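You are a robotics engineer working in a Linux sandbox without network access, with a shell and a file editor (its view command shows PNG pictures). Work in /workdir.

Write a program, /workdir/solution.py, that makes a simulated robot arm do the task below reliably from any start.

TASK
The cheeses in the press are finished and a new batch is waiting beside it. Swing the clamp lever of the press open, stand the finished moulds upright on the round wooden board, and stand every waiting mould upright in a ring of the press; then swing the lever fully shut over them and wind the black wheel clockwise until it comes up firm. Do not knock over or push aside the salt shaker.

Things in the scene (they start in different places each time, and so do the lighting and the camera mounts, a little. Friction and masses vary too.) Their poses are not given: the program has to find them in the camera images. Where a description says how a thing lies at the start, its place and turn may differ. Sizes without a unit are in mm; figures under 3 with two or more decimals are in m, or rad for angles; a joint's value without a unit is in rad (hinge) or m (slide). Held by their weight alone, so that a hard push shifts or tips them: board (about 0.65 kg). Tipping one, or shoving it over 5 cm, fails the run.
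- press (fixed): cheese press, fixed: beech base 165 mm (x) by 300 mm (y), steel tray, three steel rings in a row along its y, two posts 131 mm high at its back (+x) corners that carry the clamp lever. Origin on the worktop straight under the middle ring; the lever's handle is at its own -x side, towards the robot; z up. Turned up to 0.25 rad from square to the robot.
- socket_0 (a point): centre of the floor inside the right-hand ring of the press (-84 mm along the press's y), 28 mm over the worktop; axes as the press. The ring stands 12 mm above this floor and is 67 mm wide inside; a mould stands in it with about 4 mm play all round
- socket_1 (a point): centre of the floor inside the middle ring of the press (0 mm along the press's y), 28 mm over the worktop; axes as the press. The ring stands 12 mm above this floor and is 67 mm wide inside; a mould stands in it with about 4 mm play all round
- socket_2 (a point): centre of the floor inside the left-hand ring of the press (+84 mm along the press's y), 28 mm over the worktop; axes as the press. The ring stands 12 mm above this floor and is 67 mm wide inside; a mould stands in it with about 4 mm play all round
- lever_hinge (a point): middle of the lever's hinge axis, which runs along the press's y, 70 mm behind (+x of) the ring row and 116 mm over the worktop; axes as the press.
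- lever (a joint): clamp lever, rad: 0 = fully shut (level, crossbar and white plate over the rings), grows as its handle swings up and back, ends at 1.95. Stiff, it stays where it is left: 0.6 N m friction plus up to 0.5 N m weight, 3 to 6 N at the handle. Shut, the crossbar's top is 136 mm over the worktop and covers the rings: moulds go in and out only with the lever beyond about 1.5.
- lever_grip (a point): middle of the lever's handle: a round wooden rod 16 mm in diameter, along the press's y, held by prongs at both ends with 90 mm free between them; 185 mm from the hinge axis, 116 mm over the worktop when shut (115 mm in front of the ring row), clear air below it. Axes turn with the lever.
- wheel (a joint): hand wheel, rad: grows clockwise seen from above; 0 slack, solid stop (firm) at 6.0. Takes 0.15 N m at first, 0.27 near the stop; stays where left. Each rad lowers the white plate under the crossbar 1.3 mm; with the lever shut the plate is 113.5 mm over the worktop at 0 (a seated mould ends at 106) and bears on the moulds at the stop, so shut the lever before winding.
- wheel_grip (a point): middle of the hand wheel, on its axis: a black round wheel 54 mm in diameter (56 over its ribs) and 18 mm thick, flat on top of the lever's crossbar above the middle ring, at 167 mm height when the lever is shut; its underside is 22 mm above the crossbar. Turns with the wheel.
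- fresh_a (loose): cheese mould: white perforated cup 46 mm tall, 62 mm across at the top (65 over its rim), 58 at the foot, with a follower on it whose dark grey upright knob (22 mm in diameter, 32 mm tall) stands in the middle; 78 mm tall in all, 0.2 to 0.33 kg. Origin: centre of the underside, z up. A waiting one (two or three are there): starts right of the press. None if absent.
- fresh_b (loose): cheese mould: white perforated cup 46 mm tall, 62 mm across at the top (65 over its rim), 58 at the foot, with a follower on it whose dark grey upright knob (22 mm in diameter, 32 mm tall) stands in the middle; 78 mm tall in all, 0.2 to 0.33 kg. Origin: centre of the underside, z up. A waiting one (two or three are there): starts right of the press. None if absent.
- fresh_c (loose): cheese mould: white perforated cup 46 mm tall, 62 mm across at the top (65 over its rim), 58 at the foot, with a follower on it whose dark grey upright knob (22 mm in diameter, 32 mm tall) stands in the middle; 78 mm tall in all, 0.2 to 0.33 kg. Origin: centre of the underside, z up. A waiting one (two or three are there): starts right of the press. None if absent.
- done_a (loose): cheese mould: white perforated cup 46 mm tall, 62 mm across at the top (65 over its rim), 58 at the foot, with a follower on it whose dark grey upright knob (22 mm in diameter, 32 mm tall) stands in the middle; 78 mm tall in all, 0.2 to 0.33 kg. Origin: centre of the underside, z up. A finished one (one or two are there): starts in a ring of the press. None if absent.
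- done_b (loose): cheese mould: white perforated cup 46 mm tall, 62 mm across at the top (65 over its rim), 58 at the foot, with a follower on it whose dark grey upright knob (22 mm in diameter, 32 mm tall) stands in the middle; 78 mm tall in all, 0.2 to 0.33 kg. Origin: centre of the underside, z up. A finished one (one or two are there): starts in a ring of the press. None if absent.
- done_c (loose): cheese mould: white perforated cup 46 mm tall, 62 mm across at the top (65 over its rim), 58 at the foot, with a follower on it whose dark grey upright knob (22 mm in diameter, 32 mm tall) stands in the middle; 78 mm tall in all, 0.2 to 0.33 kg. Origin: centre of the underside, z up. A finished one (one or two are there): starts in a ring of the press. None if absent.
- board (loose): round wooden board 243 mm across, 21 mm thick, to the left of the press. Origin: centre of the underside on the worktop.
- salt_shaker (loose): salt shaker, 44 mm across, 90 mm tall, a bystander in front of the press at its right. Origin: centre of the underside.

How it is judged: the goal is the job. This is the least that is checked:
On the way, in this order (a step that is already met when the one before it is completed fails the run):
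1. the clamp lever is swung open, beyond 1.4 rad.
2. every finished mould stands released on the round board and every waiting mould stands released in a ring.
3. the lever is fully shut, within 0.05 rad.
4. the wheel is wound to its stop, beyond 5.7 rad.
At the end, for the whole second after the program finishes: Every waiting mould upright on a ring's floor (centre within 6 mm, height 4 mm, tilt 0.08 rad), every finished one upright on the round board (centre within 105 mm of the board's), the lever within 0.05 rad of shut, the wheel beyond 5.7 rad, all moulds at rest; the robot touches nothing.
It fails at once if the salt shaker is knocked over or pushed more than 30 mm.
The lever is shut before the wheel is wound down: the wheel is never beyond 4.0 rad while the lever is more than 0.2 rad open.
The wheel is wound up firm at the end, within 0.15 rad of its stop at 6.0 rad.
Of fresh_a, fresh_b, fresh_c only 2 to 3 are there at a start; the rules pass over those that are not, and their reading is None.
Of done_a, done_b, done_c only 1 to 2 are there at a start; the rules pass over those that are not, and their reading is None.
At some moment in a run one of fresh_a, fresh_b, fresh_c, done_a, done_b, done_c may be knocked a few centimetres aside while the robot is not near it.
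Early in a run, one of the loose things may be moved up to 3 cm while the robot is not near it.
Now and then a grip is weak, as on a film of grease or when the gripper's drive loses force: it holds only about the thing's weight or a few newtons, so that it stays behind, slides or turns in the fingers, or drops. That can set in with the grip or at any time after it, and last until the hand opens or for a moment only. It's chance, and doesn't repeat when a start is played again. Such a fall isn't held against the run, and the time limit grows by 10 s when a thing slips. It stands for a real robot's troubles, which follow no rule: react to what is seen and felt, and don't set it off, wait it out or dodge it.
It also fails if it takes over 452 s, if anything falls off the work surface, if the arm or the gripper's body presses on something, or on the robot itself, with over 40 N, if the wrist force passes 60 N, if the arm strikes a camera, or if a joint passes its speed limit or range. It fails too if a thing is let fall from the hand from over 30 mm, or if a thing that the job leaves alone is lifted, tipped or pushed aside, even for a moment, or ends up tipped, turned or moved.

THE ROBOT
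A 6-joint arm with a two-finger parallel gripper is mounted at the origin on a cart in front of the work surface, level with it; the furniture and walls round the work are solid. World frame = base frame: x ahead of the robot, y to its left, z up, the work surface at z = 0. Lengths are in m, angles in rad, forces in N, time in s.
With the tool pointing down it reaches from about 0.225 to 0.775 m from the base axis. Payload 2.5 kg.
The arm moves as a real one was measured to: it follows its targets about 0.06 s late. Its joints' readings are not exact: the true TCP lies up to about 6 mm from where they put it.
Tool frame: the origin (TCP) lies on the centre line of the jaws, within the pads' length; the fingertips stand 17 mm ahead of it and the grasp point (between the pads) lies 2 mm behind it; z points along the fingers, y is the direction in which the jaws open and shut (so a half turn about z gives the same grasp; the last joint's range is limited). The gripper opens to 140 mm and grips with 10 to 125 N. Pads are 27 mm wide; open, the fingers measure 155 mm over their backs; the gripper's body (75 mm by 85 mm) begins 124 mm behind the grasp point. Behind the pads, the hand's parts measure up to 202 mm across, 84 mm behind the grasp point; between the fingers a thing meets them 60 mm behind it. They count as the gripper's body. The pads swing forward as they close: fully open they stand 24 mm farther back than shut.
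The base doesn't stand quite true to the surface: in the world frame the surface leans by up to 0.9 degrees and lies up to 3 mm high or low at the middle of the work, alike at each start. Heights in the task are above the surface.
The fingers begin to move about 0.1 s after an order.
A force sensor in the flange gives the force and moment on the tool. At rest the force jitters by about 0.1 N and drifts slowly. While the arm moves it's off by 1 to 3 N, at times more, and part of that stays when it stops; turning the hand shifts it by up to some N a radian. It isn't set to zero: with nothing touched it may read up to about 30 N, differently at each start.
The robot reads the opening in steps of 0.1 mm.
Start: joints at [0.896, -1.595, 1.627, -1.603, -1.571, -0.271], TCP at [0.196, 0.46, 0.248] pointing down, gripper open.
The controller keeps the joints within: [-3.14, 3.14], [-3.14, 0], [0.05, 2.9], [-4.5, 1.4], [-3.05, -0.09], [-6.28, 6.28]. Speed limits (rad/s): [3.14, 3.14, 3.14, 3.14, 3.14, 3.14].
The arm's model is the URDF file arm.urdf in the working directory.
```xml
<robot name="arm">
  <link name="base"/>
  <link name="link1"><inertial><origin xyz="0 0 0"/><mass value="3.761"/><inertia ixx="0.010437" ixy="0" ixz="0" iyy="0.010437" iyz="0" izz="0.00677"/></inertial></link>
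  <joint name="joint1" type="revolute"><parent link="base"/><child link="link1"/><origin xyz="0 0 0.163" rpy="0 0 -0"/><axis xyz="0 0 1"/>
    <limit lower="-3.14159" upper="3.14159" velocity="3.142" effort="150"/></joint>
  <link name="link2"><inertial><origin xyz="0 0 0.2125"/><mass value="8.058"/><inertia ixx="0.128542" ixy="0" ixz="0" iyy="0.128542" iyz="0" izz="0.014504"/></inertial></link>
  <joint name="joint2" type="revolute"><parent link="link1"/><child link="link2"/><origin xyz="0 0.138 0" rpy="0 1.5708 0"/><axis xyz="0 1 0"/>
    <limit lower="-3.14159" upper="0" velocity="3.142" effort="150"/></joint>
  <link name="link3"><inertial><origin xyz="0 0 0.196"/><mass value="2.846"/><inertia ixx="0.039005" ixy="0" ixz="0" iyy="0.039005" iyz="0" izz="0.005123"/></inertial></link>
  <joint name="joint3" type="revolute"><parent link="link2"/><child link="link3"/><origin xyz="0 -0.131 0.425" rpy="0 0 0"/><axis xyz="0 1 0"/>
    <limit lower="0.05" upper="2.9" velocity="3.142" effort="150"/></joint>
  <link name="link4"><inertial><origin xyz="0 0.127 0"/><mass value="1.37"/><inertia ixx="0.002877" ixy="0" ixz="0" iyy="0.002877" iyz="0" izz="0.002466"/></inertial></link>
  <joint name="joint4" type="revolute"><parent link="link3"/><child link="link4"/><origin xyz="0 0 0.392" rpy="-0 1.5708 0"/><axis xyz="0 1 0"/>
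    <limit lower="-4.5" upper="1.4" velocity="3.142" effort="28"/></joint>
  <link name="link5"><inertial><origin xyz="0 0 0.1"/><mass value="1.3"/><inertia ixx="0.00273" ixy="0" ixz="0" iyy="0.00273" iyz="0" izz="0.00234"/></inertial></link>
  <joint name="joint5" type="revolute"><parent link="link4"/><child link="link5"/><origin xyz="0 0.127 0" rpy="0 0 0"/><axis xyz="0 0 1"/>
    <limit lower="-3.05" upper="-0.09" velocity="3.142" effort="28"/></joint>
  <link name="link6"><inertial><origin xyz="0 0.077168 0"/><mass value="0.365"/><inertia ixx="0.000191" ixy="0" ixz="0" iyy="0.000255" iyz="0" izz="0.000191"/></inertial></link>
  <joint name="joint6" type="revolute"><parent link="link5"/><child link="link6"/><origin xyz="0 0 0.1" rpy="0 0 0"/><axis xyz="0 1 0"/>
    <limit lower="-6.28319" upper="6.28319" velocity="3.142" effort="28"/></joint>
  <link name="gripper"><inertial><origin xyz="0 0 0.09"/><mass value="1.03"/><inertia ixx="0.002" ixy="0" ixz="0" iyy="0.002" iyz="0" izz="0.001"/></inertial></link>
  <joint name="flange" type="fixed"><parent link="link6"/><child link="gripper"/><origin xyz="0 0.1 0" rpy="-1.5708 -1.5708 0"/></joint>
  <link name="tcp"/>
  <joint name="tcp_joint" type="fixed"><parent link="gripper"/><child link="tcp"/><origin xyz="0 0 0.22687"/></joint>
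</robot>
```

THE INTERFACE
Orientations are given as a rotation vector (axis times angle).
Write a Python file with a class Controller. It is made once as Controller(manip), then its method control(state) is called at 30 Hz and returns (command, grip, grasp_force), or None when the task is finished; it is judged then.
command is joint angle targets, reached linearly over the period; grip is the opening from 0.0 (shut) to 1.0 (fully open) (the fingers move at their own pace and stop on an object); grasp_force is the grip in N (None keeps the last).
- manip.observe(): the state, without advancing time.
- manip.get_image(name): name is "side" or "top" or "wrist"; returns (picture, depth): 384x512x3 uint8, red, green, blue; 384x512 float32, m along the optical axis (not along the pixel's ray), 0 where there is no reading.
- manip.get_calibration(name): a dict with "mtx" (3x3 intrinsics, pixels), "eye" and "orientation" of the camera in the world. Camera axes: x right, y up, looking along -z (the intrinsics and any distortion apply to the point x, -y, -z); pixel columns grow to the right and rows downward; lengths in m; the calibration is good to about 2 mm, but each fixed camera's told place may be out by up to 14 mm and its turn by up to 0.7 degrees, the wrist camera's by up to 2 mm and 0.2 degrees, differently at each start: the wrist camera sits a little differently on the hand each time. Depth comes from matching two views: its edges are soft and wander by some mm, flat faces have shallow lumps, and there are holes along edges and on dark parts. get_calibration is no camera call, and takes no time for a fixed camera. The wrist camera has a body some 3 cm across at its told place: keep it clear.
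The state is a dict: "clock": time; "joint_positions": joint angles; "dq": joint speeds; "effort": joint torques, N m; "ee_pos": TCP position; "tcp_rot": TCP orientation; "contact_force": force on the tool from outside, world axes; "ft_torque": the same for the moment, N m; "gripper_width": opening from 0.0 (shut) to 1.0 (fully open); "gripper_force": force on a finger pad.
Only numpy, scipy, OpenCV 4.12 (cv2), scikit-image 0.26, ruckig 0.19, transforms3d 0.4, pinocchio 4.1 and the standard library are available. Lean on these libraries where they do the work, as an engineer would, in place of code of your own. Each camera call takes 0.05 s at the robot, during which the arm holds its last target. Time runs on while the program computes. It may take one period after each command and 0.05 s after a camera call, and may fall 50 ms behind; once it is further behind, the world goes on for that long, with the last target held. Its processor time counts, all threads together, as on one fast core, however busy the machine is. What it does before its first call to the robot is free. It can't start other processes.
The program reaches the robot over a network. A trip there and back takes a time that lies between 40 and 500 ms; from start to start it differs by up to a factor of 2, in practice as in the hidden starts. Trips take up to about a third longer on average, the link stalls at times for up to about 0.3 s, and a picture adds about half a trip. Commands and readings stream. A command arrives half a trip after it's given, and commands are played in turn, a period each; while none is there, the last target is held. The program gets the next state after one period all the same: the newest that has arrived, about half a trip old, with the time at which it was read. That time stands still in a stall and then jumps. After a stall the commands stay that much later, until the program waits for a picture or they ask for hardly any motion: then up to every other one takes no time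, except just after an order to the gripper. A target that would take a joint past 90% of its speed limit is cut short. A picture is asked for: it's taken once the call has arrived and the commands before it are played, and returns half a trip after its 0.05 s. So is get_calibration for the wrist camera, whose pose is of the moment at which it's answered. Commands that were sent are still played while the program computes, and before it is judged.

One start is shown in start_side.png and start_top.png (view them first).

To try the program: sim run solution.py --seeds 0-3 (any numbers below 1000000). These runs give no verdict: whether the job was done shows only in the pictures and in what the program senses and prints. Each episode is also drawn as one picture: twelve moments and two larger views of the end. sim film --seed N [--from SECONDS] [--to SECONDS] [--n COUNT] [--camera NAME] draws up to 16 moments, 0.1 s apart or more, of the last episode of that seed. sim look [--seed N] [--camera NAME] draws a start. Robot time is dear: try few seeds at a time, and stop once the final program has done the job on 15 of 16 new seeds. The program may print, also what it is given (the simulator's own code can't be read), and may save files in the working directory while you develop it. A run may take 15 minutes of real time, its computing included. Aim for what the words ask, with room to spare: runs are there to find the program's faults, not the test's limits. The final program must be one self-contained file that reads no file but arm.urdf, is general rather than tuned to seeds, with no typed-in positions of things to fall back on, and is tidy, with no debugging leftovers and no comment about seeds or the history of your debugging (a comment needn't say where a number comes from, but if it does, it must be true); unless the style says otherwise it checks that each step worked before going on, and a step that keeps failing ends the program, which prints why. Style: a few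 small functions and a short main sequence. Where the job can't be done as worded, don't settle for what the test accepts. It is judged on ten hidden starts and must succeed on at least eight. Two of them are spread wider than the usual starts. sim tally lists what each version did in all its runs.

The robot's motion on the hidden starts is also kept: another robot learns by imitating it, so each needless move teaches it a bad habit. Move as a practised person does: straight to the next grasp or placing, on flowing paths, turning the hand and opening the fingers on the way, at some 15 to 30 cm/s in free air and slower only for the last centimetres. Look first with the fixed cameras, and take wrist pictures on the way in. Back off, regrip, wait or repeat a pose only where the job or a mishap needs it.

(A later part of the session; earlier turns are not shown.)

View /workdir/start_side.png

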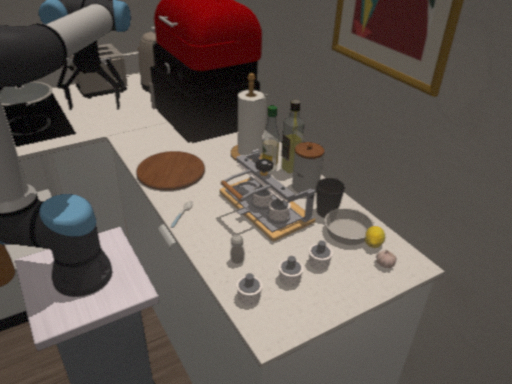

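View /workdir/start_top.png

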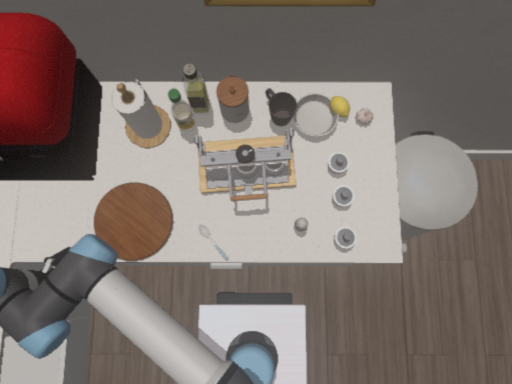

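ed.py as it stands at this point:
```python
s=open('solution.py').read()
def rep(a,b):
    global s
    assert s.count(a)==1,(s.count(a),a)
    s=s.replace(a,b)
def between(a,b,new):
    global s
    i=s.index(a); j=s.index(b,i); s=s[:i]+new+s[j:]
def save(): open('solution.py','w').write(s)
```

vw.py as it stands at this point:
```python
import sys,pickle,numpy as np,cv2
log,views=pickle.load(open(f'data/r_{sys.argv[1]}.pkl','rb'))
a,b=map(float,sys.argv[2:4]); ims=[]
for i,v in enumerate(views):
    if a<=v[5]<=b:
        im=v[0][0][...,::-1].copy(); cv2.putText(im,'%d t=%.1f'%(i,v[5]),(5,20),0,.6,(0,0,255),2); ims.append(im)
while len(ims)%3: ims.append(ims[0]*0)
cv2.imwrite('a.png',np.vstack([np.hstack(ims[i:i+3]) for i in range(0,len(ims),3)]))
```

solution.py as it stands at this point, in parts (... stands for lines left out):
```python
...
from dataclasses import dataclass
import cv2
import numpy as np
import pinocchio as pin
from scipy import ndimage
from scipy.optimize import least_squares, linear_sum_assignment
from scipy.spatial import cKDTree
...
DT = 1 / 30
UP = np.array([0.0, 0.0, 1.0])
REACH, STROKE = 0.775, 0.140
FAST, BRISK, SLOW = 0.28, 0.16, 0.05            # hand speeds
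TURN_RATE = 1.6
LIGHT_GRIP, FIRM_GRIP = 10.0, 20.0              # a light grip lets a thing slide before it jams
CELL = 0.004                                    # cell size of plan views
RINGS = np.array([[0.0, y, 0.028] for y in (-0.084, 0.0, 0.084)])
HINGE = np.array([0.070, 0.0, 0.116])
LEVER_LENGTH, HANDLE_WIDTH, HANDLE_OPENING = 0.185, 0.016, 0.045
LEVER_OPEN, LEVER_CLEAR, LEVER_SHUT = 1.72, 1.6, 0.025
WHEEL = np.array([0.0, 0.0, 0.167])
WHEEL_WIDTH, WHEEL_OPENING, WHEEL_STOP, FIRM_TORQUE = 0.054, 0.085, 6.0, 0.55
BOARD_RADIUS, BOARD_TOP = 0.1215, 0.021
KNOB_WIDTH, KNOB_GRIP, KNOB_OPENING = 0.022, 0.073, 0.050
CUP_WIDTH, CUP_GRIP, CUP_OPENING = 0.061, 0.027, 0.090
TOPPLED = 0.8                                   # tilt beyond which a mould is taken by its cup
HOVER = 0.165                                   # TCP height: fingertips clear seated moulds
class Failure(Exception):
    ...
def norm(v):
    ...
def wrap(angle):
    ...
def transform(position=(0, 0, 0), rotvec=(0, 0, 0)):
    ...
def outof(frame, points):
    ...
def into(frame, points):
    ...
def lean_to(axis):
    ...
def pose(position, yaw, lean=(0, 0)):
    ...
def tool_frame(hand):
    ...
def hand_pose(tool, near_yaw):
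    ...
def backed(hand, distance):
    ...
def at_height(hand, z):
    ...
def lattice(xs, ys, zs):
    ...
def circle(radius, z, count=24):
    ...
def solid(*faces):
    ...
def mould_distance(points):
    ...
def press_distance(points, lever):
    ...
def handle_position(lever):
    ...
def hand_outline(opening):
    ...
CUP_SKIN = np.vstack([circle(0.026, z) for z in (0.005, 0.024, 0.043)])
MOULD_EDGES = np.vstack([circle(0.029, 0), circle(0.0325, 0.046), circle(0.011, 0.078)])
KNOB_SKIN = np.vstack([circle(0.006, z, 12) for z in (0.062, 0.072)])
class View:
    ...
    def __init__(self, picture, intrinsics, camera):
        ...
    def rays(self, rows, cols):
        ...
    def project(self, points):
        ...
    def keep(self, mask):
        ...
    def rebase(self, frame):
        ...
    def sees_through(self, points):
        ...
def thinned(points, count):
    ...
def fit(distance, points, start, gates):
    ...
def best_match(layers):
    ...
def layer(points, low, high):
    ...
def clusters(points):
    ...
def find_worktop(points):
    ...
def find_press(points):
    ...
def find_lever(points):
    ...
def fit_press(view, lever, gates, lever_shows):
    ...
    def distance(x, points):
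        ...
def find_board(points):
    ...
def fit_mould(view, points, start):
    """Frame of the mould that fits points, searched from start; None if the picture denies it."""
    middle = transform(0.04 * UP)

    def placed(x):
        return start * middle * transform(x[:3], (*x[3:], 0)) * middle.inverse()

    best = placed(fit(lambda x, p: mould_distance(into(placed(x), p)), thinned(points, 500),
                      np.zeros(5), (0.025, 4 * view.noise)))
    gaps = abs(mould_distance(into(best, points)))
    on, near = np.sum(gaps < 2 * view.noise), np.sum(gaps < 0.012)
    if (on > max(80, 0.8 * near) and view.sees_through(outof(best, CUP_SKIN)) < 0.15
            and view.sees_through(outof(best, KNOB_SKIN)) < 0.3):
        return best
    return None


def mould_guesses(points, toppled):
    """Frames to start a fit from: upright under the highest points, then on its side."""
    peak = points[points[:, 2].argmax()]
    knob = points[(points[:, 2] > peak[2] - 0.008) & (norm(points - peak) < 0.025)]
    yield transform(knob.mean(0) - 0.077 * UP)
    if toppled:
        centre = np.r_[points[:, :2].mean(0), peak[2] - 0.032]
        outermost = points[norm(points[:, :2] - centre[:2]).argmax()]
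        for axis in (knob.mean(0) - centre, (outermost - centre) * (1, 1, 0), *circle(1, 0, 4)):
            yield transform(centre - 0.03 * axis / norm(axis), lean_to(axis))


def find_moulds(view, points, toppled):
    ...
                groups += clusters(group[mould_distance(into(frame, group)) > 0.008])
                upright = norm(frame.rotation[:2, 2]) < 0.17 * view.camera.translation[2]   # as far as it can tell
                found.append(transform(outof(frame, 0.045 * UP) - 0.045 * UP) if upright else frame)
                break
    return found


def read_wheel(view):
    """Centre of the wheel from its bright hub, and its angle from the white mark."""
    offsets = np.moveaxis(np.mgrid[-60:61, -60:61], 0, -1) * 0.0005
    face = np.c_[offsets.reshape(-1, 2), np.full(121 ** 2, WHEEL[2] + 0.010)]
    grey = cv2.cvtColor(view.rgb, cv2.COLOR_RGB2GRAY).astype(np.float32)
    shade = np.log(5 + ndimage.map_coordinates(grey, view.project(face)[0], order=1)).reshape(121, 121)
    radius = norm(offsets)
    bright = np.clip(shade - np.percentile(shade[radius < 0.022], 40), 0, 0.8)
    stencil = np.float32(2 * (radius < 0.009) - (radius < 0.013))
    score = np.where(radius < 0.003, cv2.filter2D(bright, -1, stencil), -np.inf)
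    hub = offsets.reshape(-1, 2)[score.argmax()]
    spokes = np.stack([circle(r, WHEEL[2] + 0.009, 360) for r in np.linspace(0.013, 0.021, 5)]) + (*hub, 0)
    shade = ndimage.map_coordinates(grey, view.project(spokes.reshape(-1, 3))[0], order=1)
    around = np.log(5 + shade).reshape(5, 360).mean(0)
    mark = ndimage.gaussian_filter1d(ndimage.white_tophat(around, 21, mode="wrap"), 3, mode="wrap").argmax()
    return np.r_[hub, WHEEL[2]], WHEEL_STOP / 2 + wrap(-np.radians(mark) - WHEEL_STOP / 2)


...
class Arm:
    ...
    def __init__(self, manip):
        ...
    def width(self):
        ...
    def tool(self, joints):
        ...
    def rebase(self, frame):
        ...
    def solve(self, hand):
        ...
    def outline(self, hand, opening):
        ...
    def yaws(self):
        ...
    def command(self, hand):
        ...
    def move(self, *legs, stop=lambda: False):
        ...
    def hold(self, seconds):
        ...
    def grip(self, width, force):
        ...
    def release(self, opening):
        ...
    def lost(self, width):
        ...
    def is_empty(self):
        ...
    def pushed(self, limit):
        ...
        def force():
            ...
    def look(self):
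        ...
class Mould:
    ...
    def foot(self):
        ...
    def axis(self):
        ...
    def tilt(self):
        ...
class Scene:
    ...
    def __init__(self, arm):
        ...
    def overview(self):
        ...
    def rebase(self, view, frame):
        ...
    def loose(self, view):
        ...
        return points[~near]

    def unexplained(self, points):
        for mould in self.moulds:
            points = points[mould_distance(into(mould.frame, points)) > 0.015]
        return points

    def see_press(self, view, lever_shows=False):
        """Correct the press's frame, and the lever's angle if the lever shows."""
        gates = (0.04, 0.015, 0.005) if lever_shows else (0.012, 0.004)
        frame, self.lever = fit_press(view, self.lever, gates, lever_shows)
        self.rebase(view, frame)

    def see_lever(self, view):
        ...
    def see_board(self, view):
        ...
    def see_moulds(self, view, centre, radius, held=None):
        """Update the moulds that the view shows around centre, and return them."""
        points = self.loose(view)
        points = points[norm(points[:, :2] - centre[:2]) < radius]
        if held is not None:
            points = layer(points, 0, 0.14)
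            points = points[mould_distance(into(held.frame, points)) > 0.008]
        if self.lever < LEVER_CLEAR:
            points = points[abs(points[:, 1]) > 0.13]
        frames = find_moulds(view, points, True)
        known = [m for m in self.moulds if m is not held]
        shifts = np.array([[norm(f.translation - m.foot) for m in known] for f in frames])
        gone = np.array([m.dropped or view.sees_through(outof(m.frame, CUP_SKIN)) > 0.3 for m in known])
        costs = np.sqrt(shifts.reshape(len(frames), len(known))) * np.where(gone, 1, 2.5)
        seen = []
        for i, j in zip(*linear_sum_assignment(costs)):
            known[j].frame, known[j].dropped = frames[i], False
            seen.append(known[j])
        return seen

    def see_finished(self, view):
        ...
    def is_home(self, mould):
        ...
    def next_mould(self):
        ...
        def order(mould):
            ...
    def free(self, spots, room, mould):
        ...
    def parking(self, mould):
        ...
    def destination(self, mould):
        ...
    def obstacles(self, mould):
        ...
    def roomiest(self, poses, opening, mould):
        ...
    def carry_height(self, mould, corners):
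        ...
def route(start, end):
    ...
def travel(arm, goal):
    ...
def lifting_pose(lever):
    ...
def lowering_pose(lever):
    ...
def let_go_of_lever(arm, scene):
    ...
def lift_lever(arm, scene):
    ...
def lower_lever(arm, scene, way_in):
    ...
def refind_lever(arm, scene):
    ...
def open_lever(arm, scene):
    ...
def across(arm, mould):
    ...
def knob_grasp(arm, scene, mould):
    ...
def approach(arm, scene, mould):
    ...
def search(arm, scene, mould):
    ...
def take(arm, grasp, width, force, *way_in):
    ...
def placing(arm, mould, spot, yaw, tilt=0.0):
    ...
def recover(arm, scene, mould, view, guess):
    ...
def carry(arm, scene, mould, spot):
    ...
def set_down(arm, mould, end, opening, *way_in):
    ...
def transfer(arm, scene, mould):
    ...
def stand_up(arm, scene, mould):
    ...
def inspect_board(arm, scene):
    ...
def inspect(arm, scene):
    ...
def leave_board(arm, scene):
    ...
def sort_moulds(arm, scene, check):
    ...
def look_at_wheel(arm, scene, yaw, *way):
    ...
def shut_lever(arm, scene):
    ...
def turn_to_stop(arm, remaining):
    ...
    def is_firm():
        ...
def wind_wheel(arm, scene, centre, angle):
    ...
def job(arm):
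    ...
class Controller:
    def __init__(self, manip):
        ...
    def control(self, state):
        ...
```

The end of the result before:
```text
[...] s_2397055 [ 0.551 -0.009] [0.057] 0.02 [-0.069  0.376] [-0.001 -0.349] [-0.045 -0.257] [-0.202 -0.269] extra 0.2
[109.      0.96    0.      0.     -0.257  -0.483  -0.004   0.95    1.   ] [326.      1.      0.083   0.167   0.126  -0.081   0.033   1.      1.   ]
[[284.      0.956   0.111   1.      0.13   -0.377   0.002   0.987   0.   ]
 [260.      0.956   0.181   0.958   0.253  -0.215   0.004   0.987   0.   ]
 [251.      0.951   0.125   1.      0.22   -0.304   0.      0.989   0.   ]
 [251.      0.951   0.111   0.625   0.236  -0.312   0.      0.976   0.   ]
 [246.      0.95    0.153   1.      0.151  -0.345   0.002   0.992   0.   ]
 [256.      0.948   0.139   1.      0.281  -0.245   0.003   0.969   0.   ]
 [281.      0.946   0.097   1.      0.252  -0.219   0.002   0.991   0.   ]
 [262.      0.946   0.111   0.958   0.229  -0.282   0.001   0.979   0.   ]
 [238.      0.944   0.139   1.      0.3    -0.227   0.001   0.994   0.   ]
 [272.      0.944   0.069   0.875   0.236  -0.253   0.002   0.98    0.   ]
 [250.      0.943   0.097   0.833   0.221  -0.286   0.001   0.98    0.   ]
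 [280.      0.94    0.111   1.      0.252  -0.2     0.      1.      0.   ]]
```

```bash
cd /workdir; python - <<'E'
from ed import *
between("def mould_guesses","def read_wheel",'''def fit_toppled(view, points, peak):
    """Frame of the leaning or lying mould that fits points best, or None."""
    centre = np.r_[points[:, :2].mean(0), peak[2] - 0.032]
    outermost = points[norm(points[:, :2] - centre[:2]).argmax()]
    frames = [fit_mould(view, points, transform(centre - 0.03 * axis / norm(axis), lean_to(axis)))
              for axis in (peak - centre, (outermost - centre) * (1, 1, 0), *circle(1, 0, 4))]
    return min(filter(None, frames), default=None,
               key=lambda frame: np.minimum(abs(mould_distance(into(frame, points))), 0.005).sum())


def find_moulds(view, points, toppled):
    """Frames of the moulds among loose points."""
    found, groups = [], clusters(points)
    while groups:
        group = groups.pop()
        peak, extent = group[group[:, 2].argmax()], np.ptp(group[:, :2], axis=0).max()
        if not 0.052 < peak[2] < 0.16 or extent < 0.048:
            continue
        knob = group[(group[:, 2] > peak[2] - 0.008) & (norm(group - peak) < 0.025)].mean(0)
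        frame = fit_mould(view, group, transform(knob - 0.077 * UP))
        if frame is None and toppled:
            frame = fit_toppled(view, group, peak)
        if frame is not None:
            groups += clusters(group[mould_distance(into(frame, group)) > 0.008])
            upright = frame.rotation[2, 2] > np.cos(0.2 * view.camera.translation[2])   # as far as it can tell
            found.append(transform(outof(frame, 0.045 * UP) - 0.045 * UP) if upright else frame)
        elif extent > 0.09:
            groups += clusters(group[norm(group[:, :2] - knob[:2]) > 0.027])
    return found


''')
rep("        frames = find_moulds(view, points, True)\n","""        frames = [frame for frame in find_moulds(view, points, True) if not self.is_bystander(frame)]
""")
rep("    def see_press(",'''    def is_bystander(self, frame):
        """Whether what looks like a mould at frame is one of the other things seen at the start."""
        return np.sum(norm(self.clutter - outof(frame, 0.03 * UP)) < 0.04) > 60

    def see_press(''')
rep("view.sees_through(outof(best, CUP_SKIN)) < 0.15","view.sees_through(outof(best, CUP_SKIN)) < 0.18")
rep("KNOB_SKIN)) < 0.3)","KNOB_SKIN)) < 0.35)")
save()
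E
cat > flt.sh <<'E'
grep -v -E "^ +[0-9.]+- *[0-9.]+ (approach|take|carry|set_down|inspect|lift_lever) dF (1[0-4]|[0-9])\.|drawn" | cut -c1-190
E
cat solution.py devtail.py > dev.py; time sim run dev.py --seeds 2-7 > o.txt; sh flt.sh < o.txt; head -40 o.txt
```

```text
seed 2: ran (52.25 s, 0.92 s of it while the program computed)
  peaks (forces smoothed over 0.04 s; joint_speed as a share of its limit): {'wrist_N': 33.1, 'joint_speed': 0.55}
  printed:
    press [0.5634 0.0127 0.0047] [ 0.0006 -0.0159 -0.2117] board [-0.1659  0.328   0.0181] [array([ 0.1273, -0.2923, -0.0012]), array([-0.0189, -0.4155, -0.0006])]
          press shift [-7.2644 -7.0587 -3.0626] [-0.011  -0.0033  0.0138]
     34.7- 41.2 lower_lever dF 32.5 w 25.2 lever 0.000 True 
     41.2- 42.9 look_at_wheel dF 2.6 w 85.0 lever 0.004 (array([0.   , 0.   , 0.167]), np.float64(0.8726646259971638)) 
     49.3- 50.4 look_at_wheel dF 2.4 w 85.0 lever 0.007 (array([0.0005, 0.    , 0.167 ]), np.float64(6.003932626860493)) 
     42.9- 50.4 wind_wheel dF 12.6 w 85.0 lever 0.007 None 
    Done: moulds swapped, lever shut, wheel firm.
    id 2147062
seed 3: ran (56.18 s, 0.53 s of it while the program computed)
  peaks (forces smoothed over 0.04 s; joint_speed as a share of its limit): {'wrist_N': 33.05, 'joint_speed': 0.53}
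  printed:
    press [ 0.5442 -0.0094  0.0044] [-0.0139 -0.0103  0.024 ] board [-0.1202  0.364   0.0186] [array([-0.0775, -0.3383, -0.0017]), array([-0.1935, -0.2569, -0.0025])]
          press shift [-0.0593 14.5459 -1.5924] [ 0.0002 -0.0004  0.024 ]
     36.9- 43.8 lower_lever dF 33.0 w 23.2 lever 0.000 True 
     43.8- 45.8 look_at_wheel dF 2.7 w 85.0 lever -0.001 (array([-0.0005,  0.    ,  0.167 ]), np.float64(0.925024503556994)) 
     45.8- 47.6 take dF 18.2 w 52.1 lever -0.001 True 
     52.5- 53.9 look_at_wheel dF 1.7 w 85.0 lever 0.002 (array([0.   , 0.   , 0.167]), np.float64(6.003932626860493)) 
     45.8- 53.9 wind_wheel dF 18.2 w 85.0 lever 0.002 None 
    Done: moulds swapped, lever shut, wheel firm.
    id 2291013
seed 4: ran (63.21 s, 0.84 s of it while the program computed)
  peaks (forces smoothed over 0.04 s; joint_speed as a share of its limit): {'wrist_N': 28.37, 'joint_speed': 0.53}
  printed:
    press [ 0.5597 -0.0168 -0.0147] [-0.0016 -0.0119 -0.2231] board [-0.194   0.316   0.0188] [array([ 0.042 , -0.2909, -0.0002]), array([-0.0895, -0.3209, -0.0017])]
          press shift [12.5417  0.1384 16.9634] [-0.0104 -0.0035  0.0215]
     44.8- 51.2 lower_lever dF 29.2 w 23.2 lever 0.000 True 
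     51.2- 53.0 look_at_wheel dF 3.8 w 85.0 lever -0.003 (array([0.   , 0.   , 0.167]), np.float64(0.2792526803190931)) 
     59.9- 61.1 look_at_wheel dF 1.9 w 85.0 lever -0.001 (array([-0.0005,  0.0005,  0.167 ]), np.float64(6.003932626860493)) 
     53.0- 61.1 wind_wheel dF 16.8 w 85.0 lever -0.001 None 
    Done: moulds swapped, lever shut, wheel firm.
    id 2257567
seed 5: ran (67.19 s, 0.96 s of it while the program computed)
  peaks (forces smoothed over 0.04 s; joint_speed as a share of its limit): {'wrist_N': 29.72, 'joint_speed': 0.53}
  printed:
    press [ 0.5773  0.0435 -0.0126] [-0.0049 -0.014  -0.1256] board [-0.1893  0.292   0.0185] [array([ 0.0213, -0.3561, -0.0005]), array([-0.0486, -0.424 , -0.0016])]
          press shift [ 2.1968  3.0692 14.962 ] [-0.0053 -0.0027  0.0244]
          press shift [-3.3713 -1.0765 -0.2881] [ 0.0014 -0.0008  0.0046]
    A mould slipped from the fingers.
     49.0- 52.1 take dF 17.2 w 15.2 lever 1.723 True 
     49.0- 55.5 lower_lever dF 33.4 w 27.3 lever 0.000 True 
          press shift [3.4407 0.4089 0.2333] [ 0.0002  0.0008 -0.0162]
     55.5- 57.4 look_at_wheel dF 3.1 w 85.0 lever 0.000 (array([0.   , 0.   , 0.167]), np.float64(1.1170107212763707)) 
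     64.0- 65.2 look_at_wheel dF 1.5 w 85.0 lever 0.002 (array([-0.0005,  0.    ,  0.167 ]), np.float64(6.003932626860493)) 
     57.4- 65.2 wind_wheel dF 39.1 w 85.0 lever 0.002 None 
    Done: moulds swapped, lever shut, wheel firm.
    id 2023248
seed 6: ran (78.48 s, 1.02 s of it while the program computed)
  peaks (forces smoothed over 0.04 s; joint_speed as a share of its limit): {'wrist_N': 31.62, 'joint_speed': 0.53}
  printed:
    press [0.5625 0.0081 0.0047] [-0.0115 -0.0191 -0.0619] board [-0.1808  0.32    0.0188] [array([ 0.0382, -0.3018, -0.0011]), array([-0.0899, -0.2163, -0.001 ]), array([-0.1924, -0.3856,  
          press shift [ 3.1609  4.1004 -1.5089] [-0.0029  0.0043  0.0049]
    A mould slipped from the fingers.
     19.2- 21.0 set_down dF 15.0 w 28.9 lever 1.723 None [-0.1355  0.324   0.0226] tilt 0.01 inhand [-0.0003 -0.      0.0729]
     28.8- 30.7 set_down dF 16.8 w 25.1 lever 1.723 None [-0.2202  0.3407  0.0235] tilt 0.01 inhand [0.0003 0.0005 0.073 ]
     59.4- 66.1 lower_lever dF 33.9 w 25.2 lever 0.000 True 
     66.1- 68.0 look_at_wheel dF 3.2 w 85.0 lever 0.002 (array([0.   , 0.   , 0.167]), np.float64(0.10471975511966036)) 
     75.1- 76.4 look_at_wheel dF 3.3 w 85.0 lever 0.005 (array([-0.0005,  0.0005,  0.167 ]), np.float64(6.021385919380437)) 
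     68.0- 76.4 wind_wheel dF 14.4 w 85.0 lever 0.005 None 
    Done: moulds swapped, lever shut, wheel firm.
    id 2064918
seed 7: ran (82.34 s, 1.12 s of it while the program computed)
  peaks (forces smoothed over 0.04 s; joint_speed as a share of its limit): {'wrist_N': 29.89, 'joint_speed': 0.53}
  printed:
    press [0.5888 0.0228 0.0011] [ 0.0009 -0.0293 -0.1307] board [-0.1532  0.304   0.0181] [array([ 0.0378, -0.3951, -0.0003]), array([-0.0595, -0.301 , -0.0005]), array([-0.1798, -0.4439,  
          press shift [-1.7452 -2.1215  2.2555] [-0.0163  0.0109 -0.0002]
    A mould slipped from the fingers.
     63.4- 70.2 lower_lever dF 29.4 w 25.2 lever 0.000 True 
     70.2- 72.3 look_at_wheel dF 3.4 w 85.0 lever 0.000 (array([-0.0005,  0.    ,  0.167 ]), np.float64(1.1693705988362009)) 
     78.7- 80.1 look_at_wheel dF 1.3 w 85.0 lever 0.002 (array([ 0.   , -0.001,  0.167]), np.float64(6.021385919380437)) 
     72.3- 80.1 wind_wheel dF 18.0 w 85.0 lever 0.002 None 
    Done: moulds swapped, lever shut, wheel firm.
    id 2211710
6 run
seed 2: ran (52.25 s, 0.92 s of it while the program computed)
  peaks (forces smoothed over 0.04 s; joint_speed as a share of its limit): {'wrist_N': 33.1, 'joint_speed': 0.55}
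  printed:
    press [0.5634 0.0127 0.0047] [ 0.0006 -0.0159 -0.2117] board [-0.1659  0.328   0.0181] [array([ 0.1273, -0.2923, -0.0012]), array([-0.0189, -0.4155, -0.0006])]
          press shift [-7.2644 -7.0587 -3.0626] [-0.011  -0.0033  0.0138]
      3.3-  6.8 lift_lever dF 8.7 w 21.2 lever 1.723 True 
      6.8-  9.1 approach dF 3.1 w 50.0 lever 1.723 None [ 0.0002 -0.0845  0.0278] tilt 0.00 inhand [0.0007 0.0015 0.1382]
      9.1- 10.7 take dF 4.7 w 21.0 lever 1.723 True 
     10.7- 13.5 carry dF 4.7 w 21.0 lever 1.723 view [-0.1659  0.3279  0.0748] tilt 0.01 inhand [-0.0001 -0.0001  0.0732]
     13.5- 14.9 set_down dF 13.1 w 29.0 lever 1.723 None [-0.1594  0.332   0.022 ] tilt 0.01 inhand [-0.0001 -0.0001  0.0732]
     14.9- 18.8 approach dF 7.7 w 50.0 lever 1.723 None [ 0.1203 -0.2967 -0.0012] tilt 0.00 inhand [ 0.007  -0.0044  0.1662]
     18.8- 20.6 take dF 2.4 w 21.2 lever 1.723 True 
     20.6- 23.1 carry dF 5.7 w 21.2 lever 1.723 view [0.001  0.     0.0748] tilt 0.00 inhand [-0.001   0.      0.0732]
     23.1- 24.6 set_down dF 2.6 w 27.0 lever 1.723 None [-0.      0.      0.0292] tilt 0.01 inhand [-0.001   0.      0.0732]
     24.6- 27.2 approach dF 4.1 w 50.0 lever 1.723 None [-0.0269 -0.4153 -0.0017] tilt 0.00 inhand [0.     0.0023 0.1667]
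     27.2- 28.9 take dF 2.7 w 21.0 lever 1.723 True 
     28.9- 31.6 carry dF 6.2 w 21.0 lever 1.723 view [ 0.0005 -0.0838  0.1004] tilt 0.02 inhand [-0.0005  0.0002  0.073 ]
     31.6- 33.1 set_down dF 5.9 w 33.1 lever 1.723 None [ 0.     -0.084   0.0295] tilt 0.02 inhand [-0.0005  0.0002  0.073 ]
     33.1- 34.7 inspect dF 2.8 w 50.0 lever 1.723 None 
     34.7- 37.8 take dF 3.6 w 15.2 lever 1.723 True 
     34.7- 41.2 lower_lever dF 32.5 w 25.2 lever 0.000 True 
     41.2- 42.9 look_at_wheel dF 2.6 w 85.0 lever 0.004 (array([0.   , 0.   , 0.167]), np.float64(0.8726646259971638)) 
     42.9- 44.6 take dF 10.4 w 52.3 lever 0.004 True 
     49.3- 50.4 look_at_wheel dF 2.4 w 85.0 lever 0.007 (array([0.0005, 0.    , 0.167 ]), np.float64(6.003932626860493)) 
     42.9- 50.4 wind_wheel dF 12.6 w 85.0 lever 0.007 None 
    Done: moulds swapped, lever shut, wheel firm.
    id 2147062
seed 3: ran (56.18 s, 0.53 s of it while the program computed)
  peaks (forces smoothed over 0.04 s; joint_speed as a share of its limit): {'wrist_N': 33.05, 'joint_speed': 0.53}
  printed:
    press [ 0.5442 -0.0094  0.0044] [-0.0139 -0.0103  0.024 ] board [-0.1202  0.364   0.0186] [array([-0.0775, -0.3383, -0.0017]), array([-0.1935, -0.2569, -0.0025])]
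          press shift [-0.0593 14.5459 -1.5924] [ 0.0002 -0.0004  0.024 ]
      4.0-  7.7 lift_lever dF 10.0 w 23.2 lever 1.723 True 
      7.7- 10.2 approach dF 4.3 w 50.0 lever 1.723 None [0.0002 0.084  0.0276] tilt 0.00 inhand [-0.0021 -0.0012  0.1356]
     10.2- 12.0 take dF 2.8 w 21.2 lever 1.723 True 
     12.0- 14.5 carry dF 5.4 w 20.9 lever 1.723 view [-0.1199  0.3638  0.0672] tilt 0.01 inhand [-0.0003 -0.0002  0.0808]
     14.5- 16.0 set_down dF 11.0 w 26.8 lever 1.723 None [-0.1086  0.364   0.0224] tilt 0.01 inhand [-0.0003 -0.0002  0.0808]
     16.0- 19.7 approach dF 3.6 w 50.0 lever 1.723 None [-0.2032 -0.2557 -0.0022] tilt 0.00 inhand [0.0097 0.0012 0.1672]
     19.7- 21.5 take dF 4.5 w 21.2 lever 1.723 True 
     21.5- 24.4 carry dF 6.5 w 21.0 lever 1.723 view [-0.     -0.0003  0.1143] tilt 0.01 inhand [ 0.     -0.0003  0.0736]

real	3m30.361s
user	0m0.026s
sys	0m0.007s
```

```bash
cd /workdir; grep -B2 -A4 slipped o.txt | cut -c1-150; grep -B3 -A3 -e '-3.3713' o.txt| cut -c1-150; python vw.py 2023248 37 58
```

View /workdir/a.png

```text
     24.3- 28.0 approach dF 2.8 w 50.0 lever 1.723 None [ 0.0131 -0.3567 -0.0015] tilt 0.00 inhand [ 0.0082 -0.0006  0.1665]
     28.0- 29.7 take dF 3.4 w 21.0 lever 1.723 True 
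    A mould slipped from the fingers.
     29.7- 31.2 carry dF 2.6 w 0.0 lever 1.723 None [ 0.0131 -0.3559 -0.0016] tilt 0.00 inhand [-0.0029 -0.0766  0.1496]
     31.2- 32.7 approach dF 3.3 w 50.0 lever 1.723 None [ 0.0126 -0.3556 -0.0015] tilt 0.00 inhand [0.0006 0.0003 0.1665]
     32.7- 34.4 take dF 9.1 w 21.0 lever 1.723 True 
     34.4- 37.0 carry dF 6.0 w 21.0 lever 1.723 view [0.0007 0.0001 0.0747] tilt 0.01 inhand [-0.0007  0.0001  0.0733]
--
      7.3-  9.8 approach dF 8.0 w 50.0 lever 1.723 None [ 0.001  -0.0014  0.0277] tilt 0.00 inhand [-0.0006 -0.0007  0.137 ]
      9.8- 11.4 take dF 6.8 w 21.0 lever 1.723 True 
    A mould slipped from the fingers.
     11.4- 13.2 carry dF 5.3 w 0.0 lever 1.723 None [0.0016 0.0006 0.0284] tilt 0.00 inhand [-0.0523 -0.1167  0.1434]
     13.2- 14.8 approach dF 10.6 w 50.0 lever 1.723 None [ 0.0007 -0.0003  0.0276] tilt 0.00 inhand [ 0.001  -0.0008  0.1374]
     14.8- 16.5 take dF 1.7 w 21.0 lever 1.723 True 
     16.5- 19.2 carry dF 8.2 w 21.0 lever 1.723 view [-0.1386  0.32    0.0988] tilt 0.01 inhand [-0.0003 -0.      0.0729]
--
     36.0- 39.2 approach dF 5.3 w 50.0 lever 1.723 None [-0.0169 -0.4258 -0.0028] tilt 0.00 inhand [ 0.0547 -0.0307  0.1678]
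     39.2- 41.1 take dF 3.9 w 21.0 lever 1.723 True 
    A mould slipped from the fingers.
     41.1- 42.9 carry dF 3.4 w 0.0 lever 1.723 None [-0.0164 -0.4262 -0.003 ] tilt 0.00 inhand [ 0.003  -0.0885  0.1764]
     42.9- 44.7 approach dF 3.7 w 50.0 lever 1.723 None [-0.0174 -0.4253 -0.003 ] tilt 0.00 inhand [0.001  0.0009 0.168 ]
     44.7- 46.6 take dF 4.5 w 21.0 lever 1.723 True 
     46.6- 49.8 carry dF 8.6 w 21.0 lever 1.723 view [ 0.0001 -0.0008  0.1   ] tilt 0.01 inhand [-0.0001 -0.0008  0.0733]
    press [ 0.5773  0.0435 -0.0126] [-0.0049 -0.014  -0.1256] board [-0.1893  0.292   0.0185] [array([ 0.0213, -0.3561, -0.0005]), array([-0.0486, -0.
          press shift [ 2.1968  3.0692 14.962 ] [-0.0053 -0.0027  0.0244]
      3.4-  7.0 lift_lever dF 10.5 w 25.2 lever 1.723 True 
          press shift [-3.3713 -1.0765 -0.2881] [ 0.0014 -0.0008  0.0046]
      7.0-  9.3 approach dF 8.5 w 50.0 lever 1.723 None [-0.0004  0.0005  0.0276] tilt 0.00 inhand [ 0.0038 -0.0006  0.1377]
      9.3- 11.0 take dF 3.1 w 21.0 lever 1.723 True 
     11.0- 13.4 carry dF 5.3 w 21.0 lever 1.723 view [-0.1477  0.2922  0.0981] tilt 0.01 inhand [0.0005 0.0002 0.0735]
```

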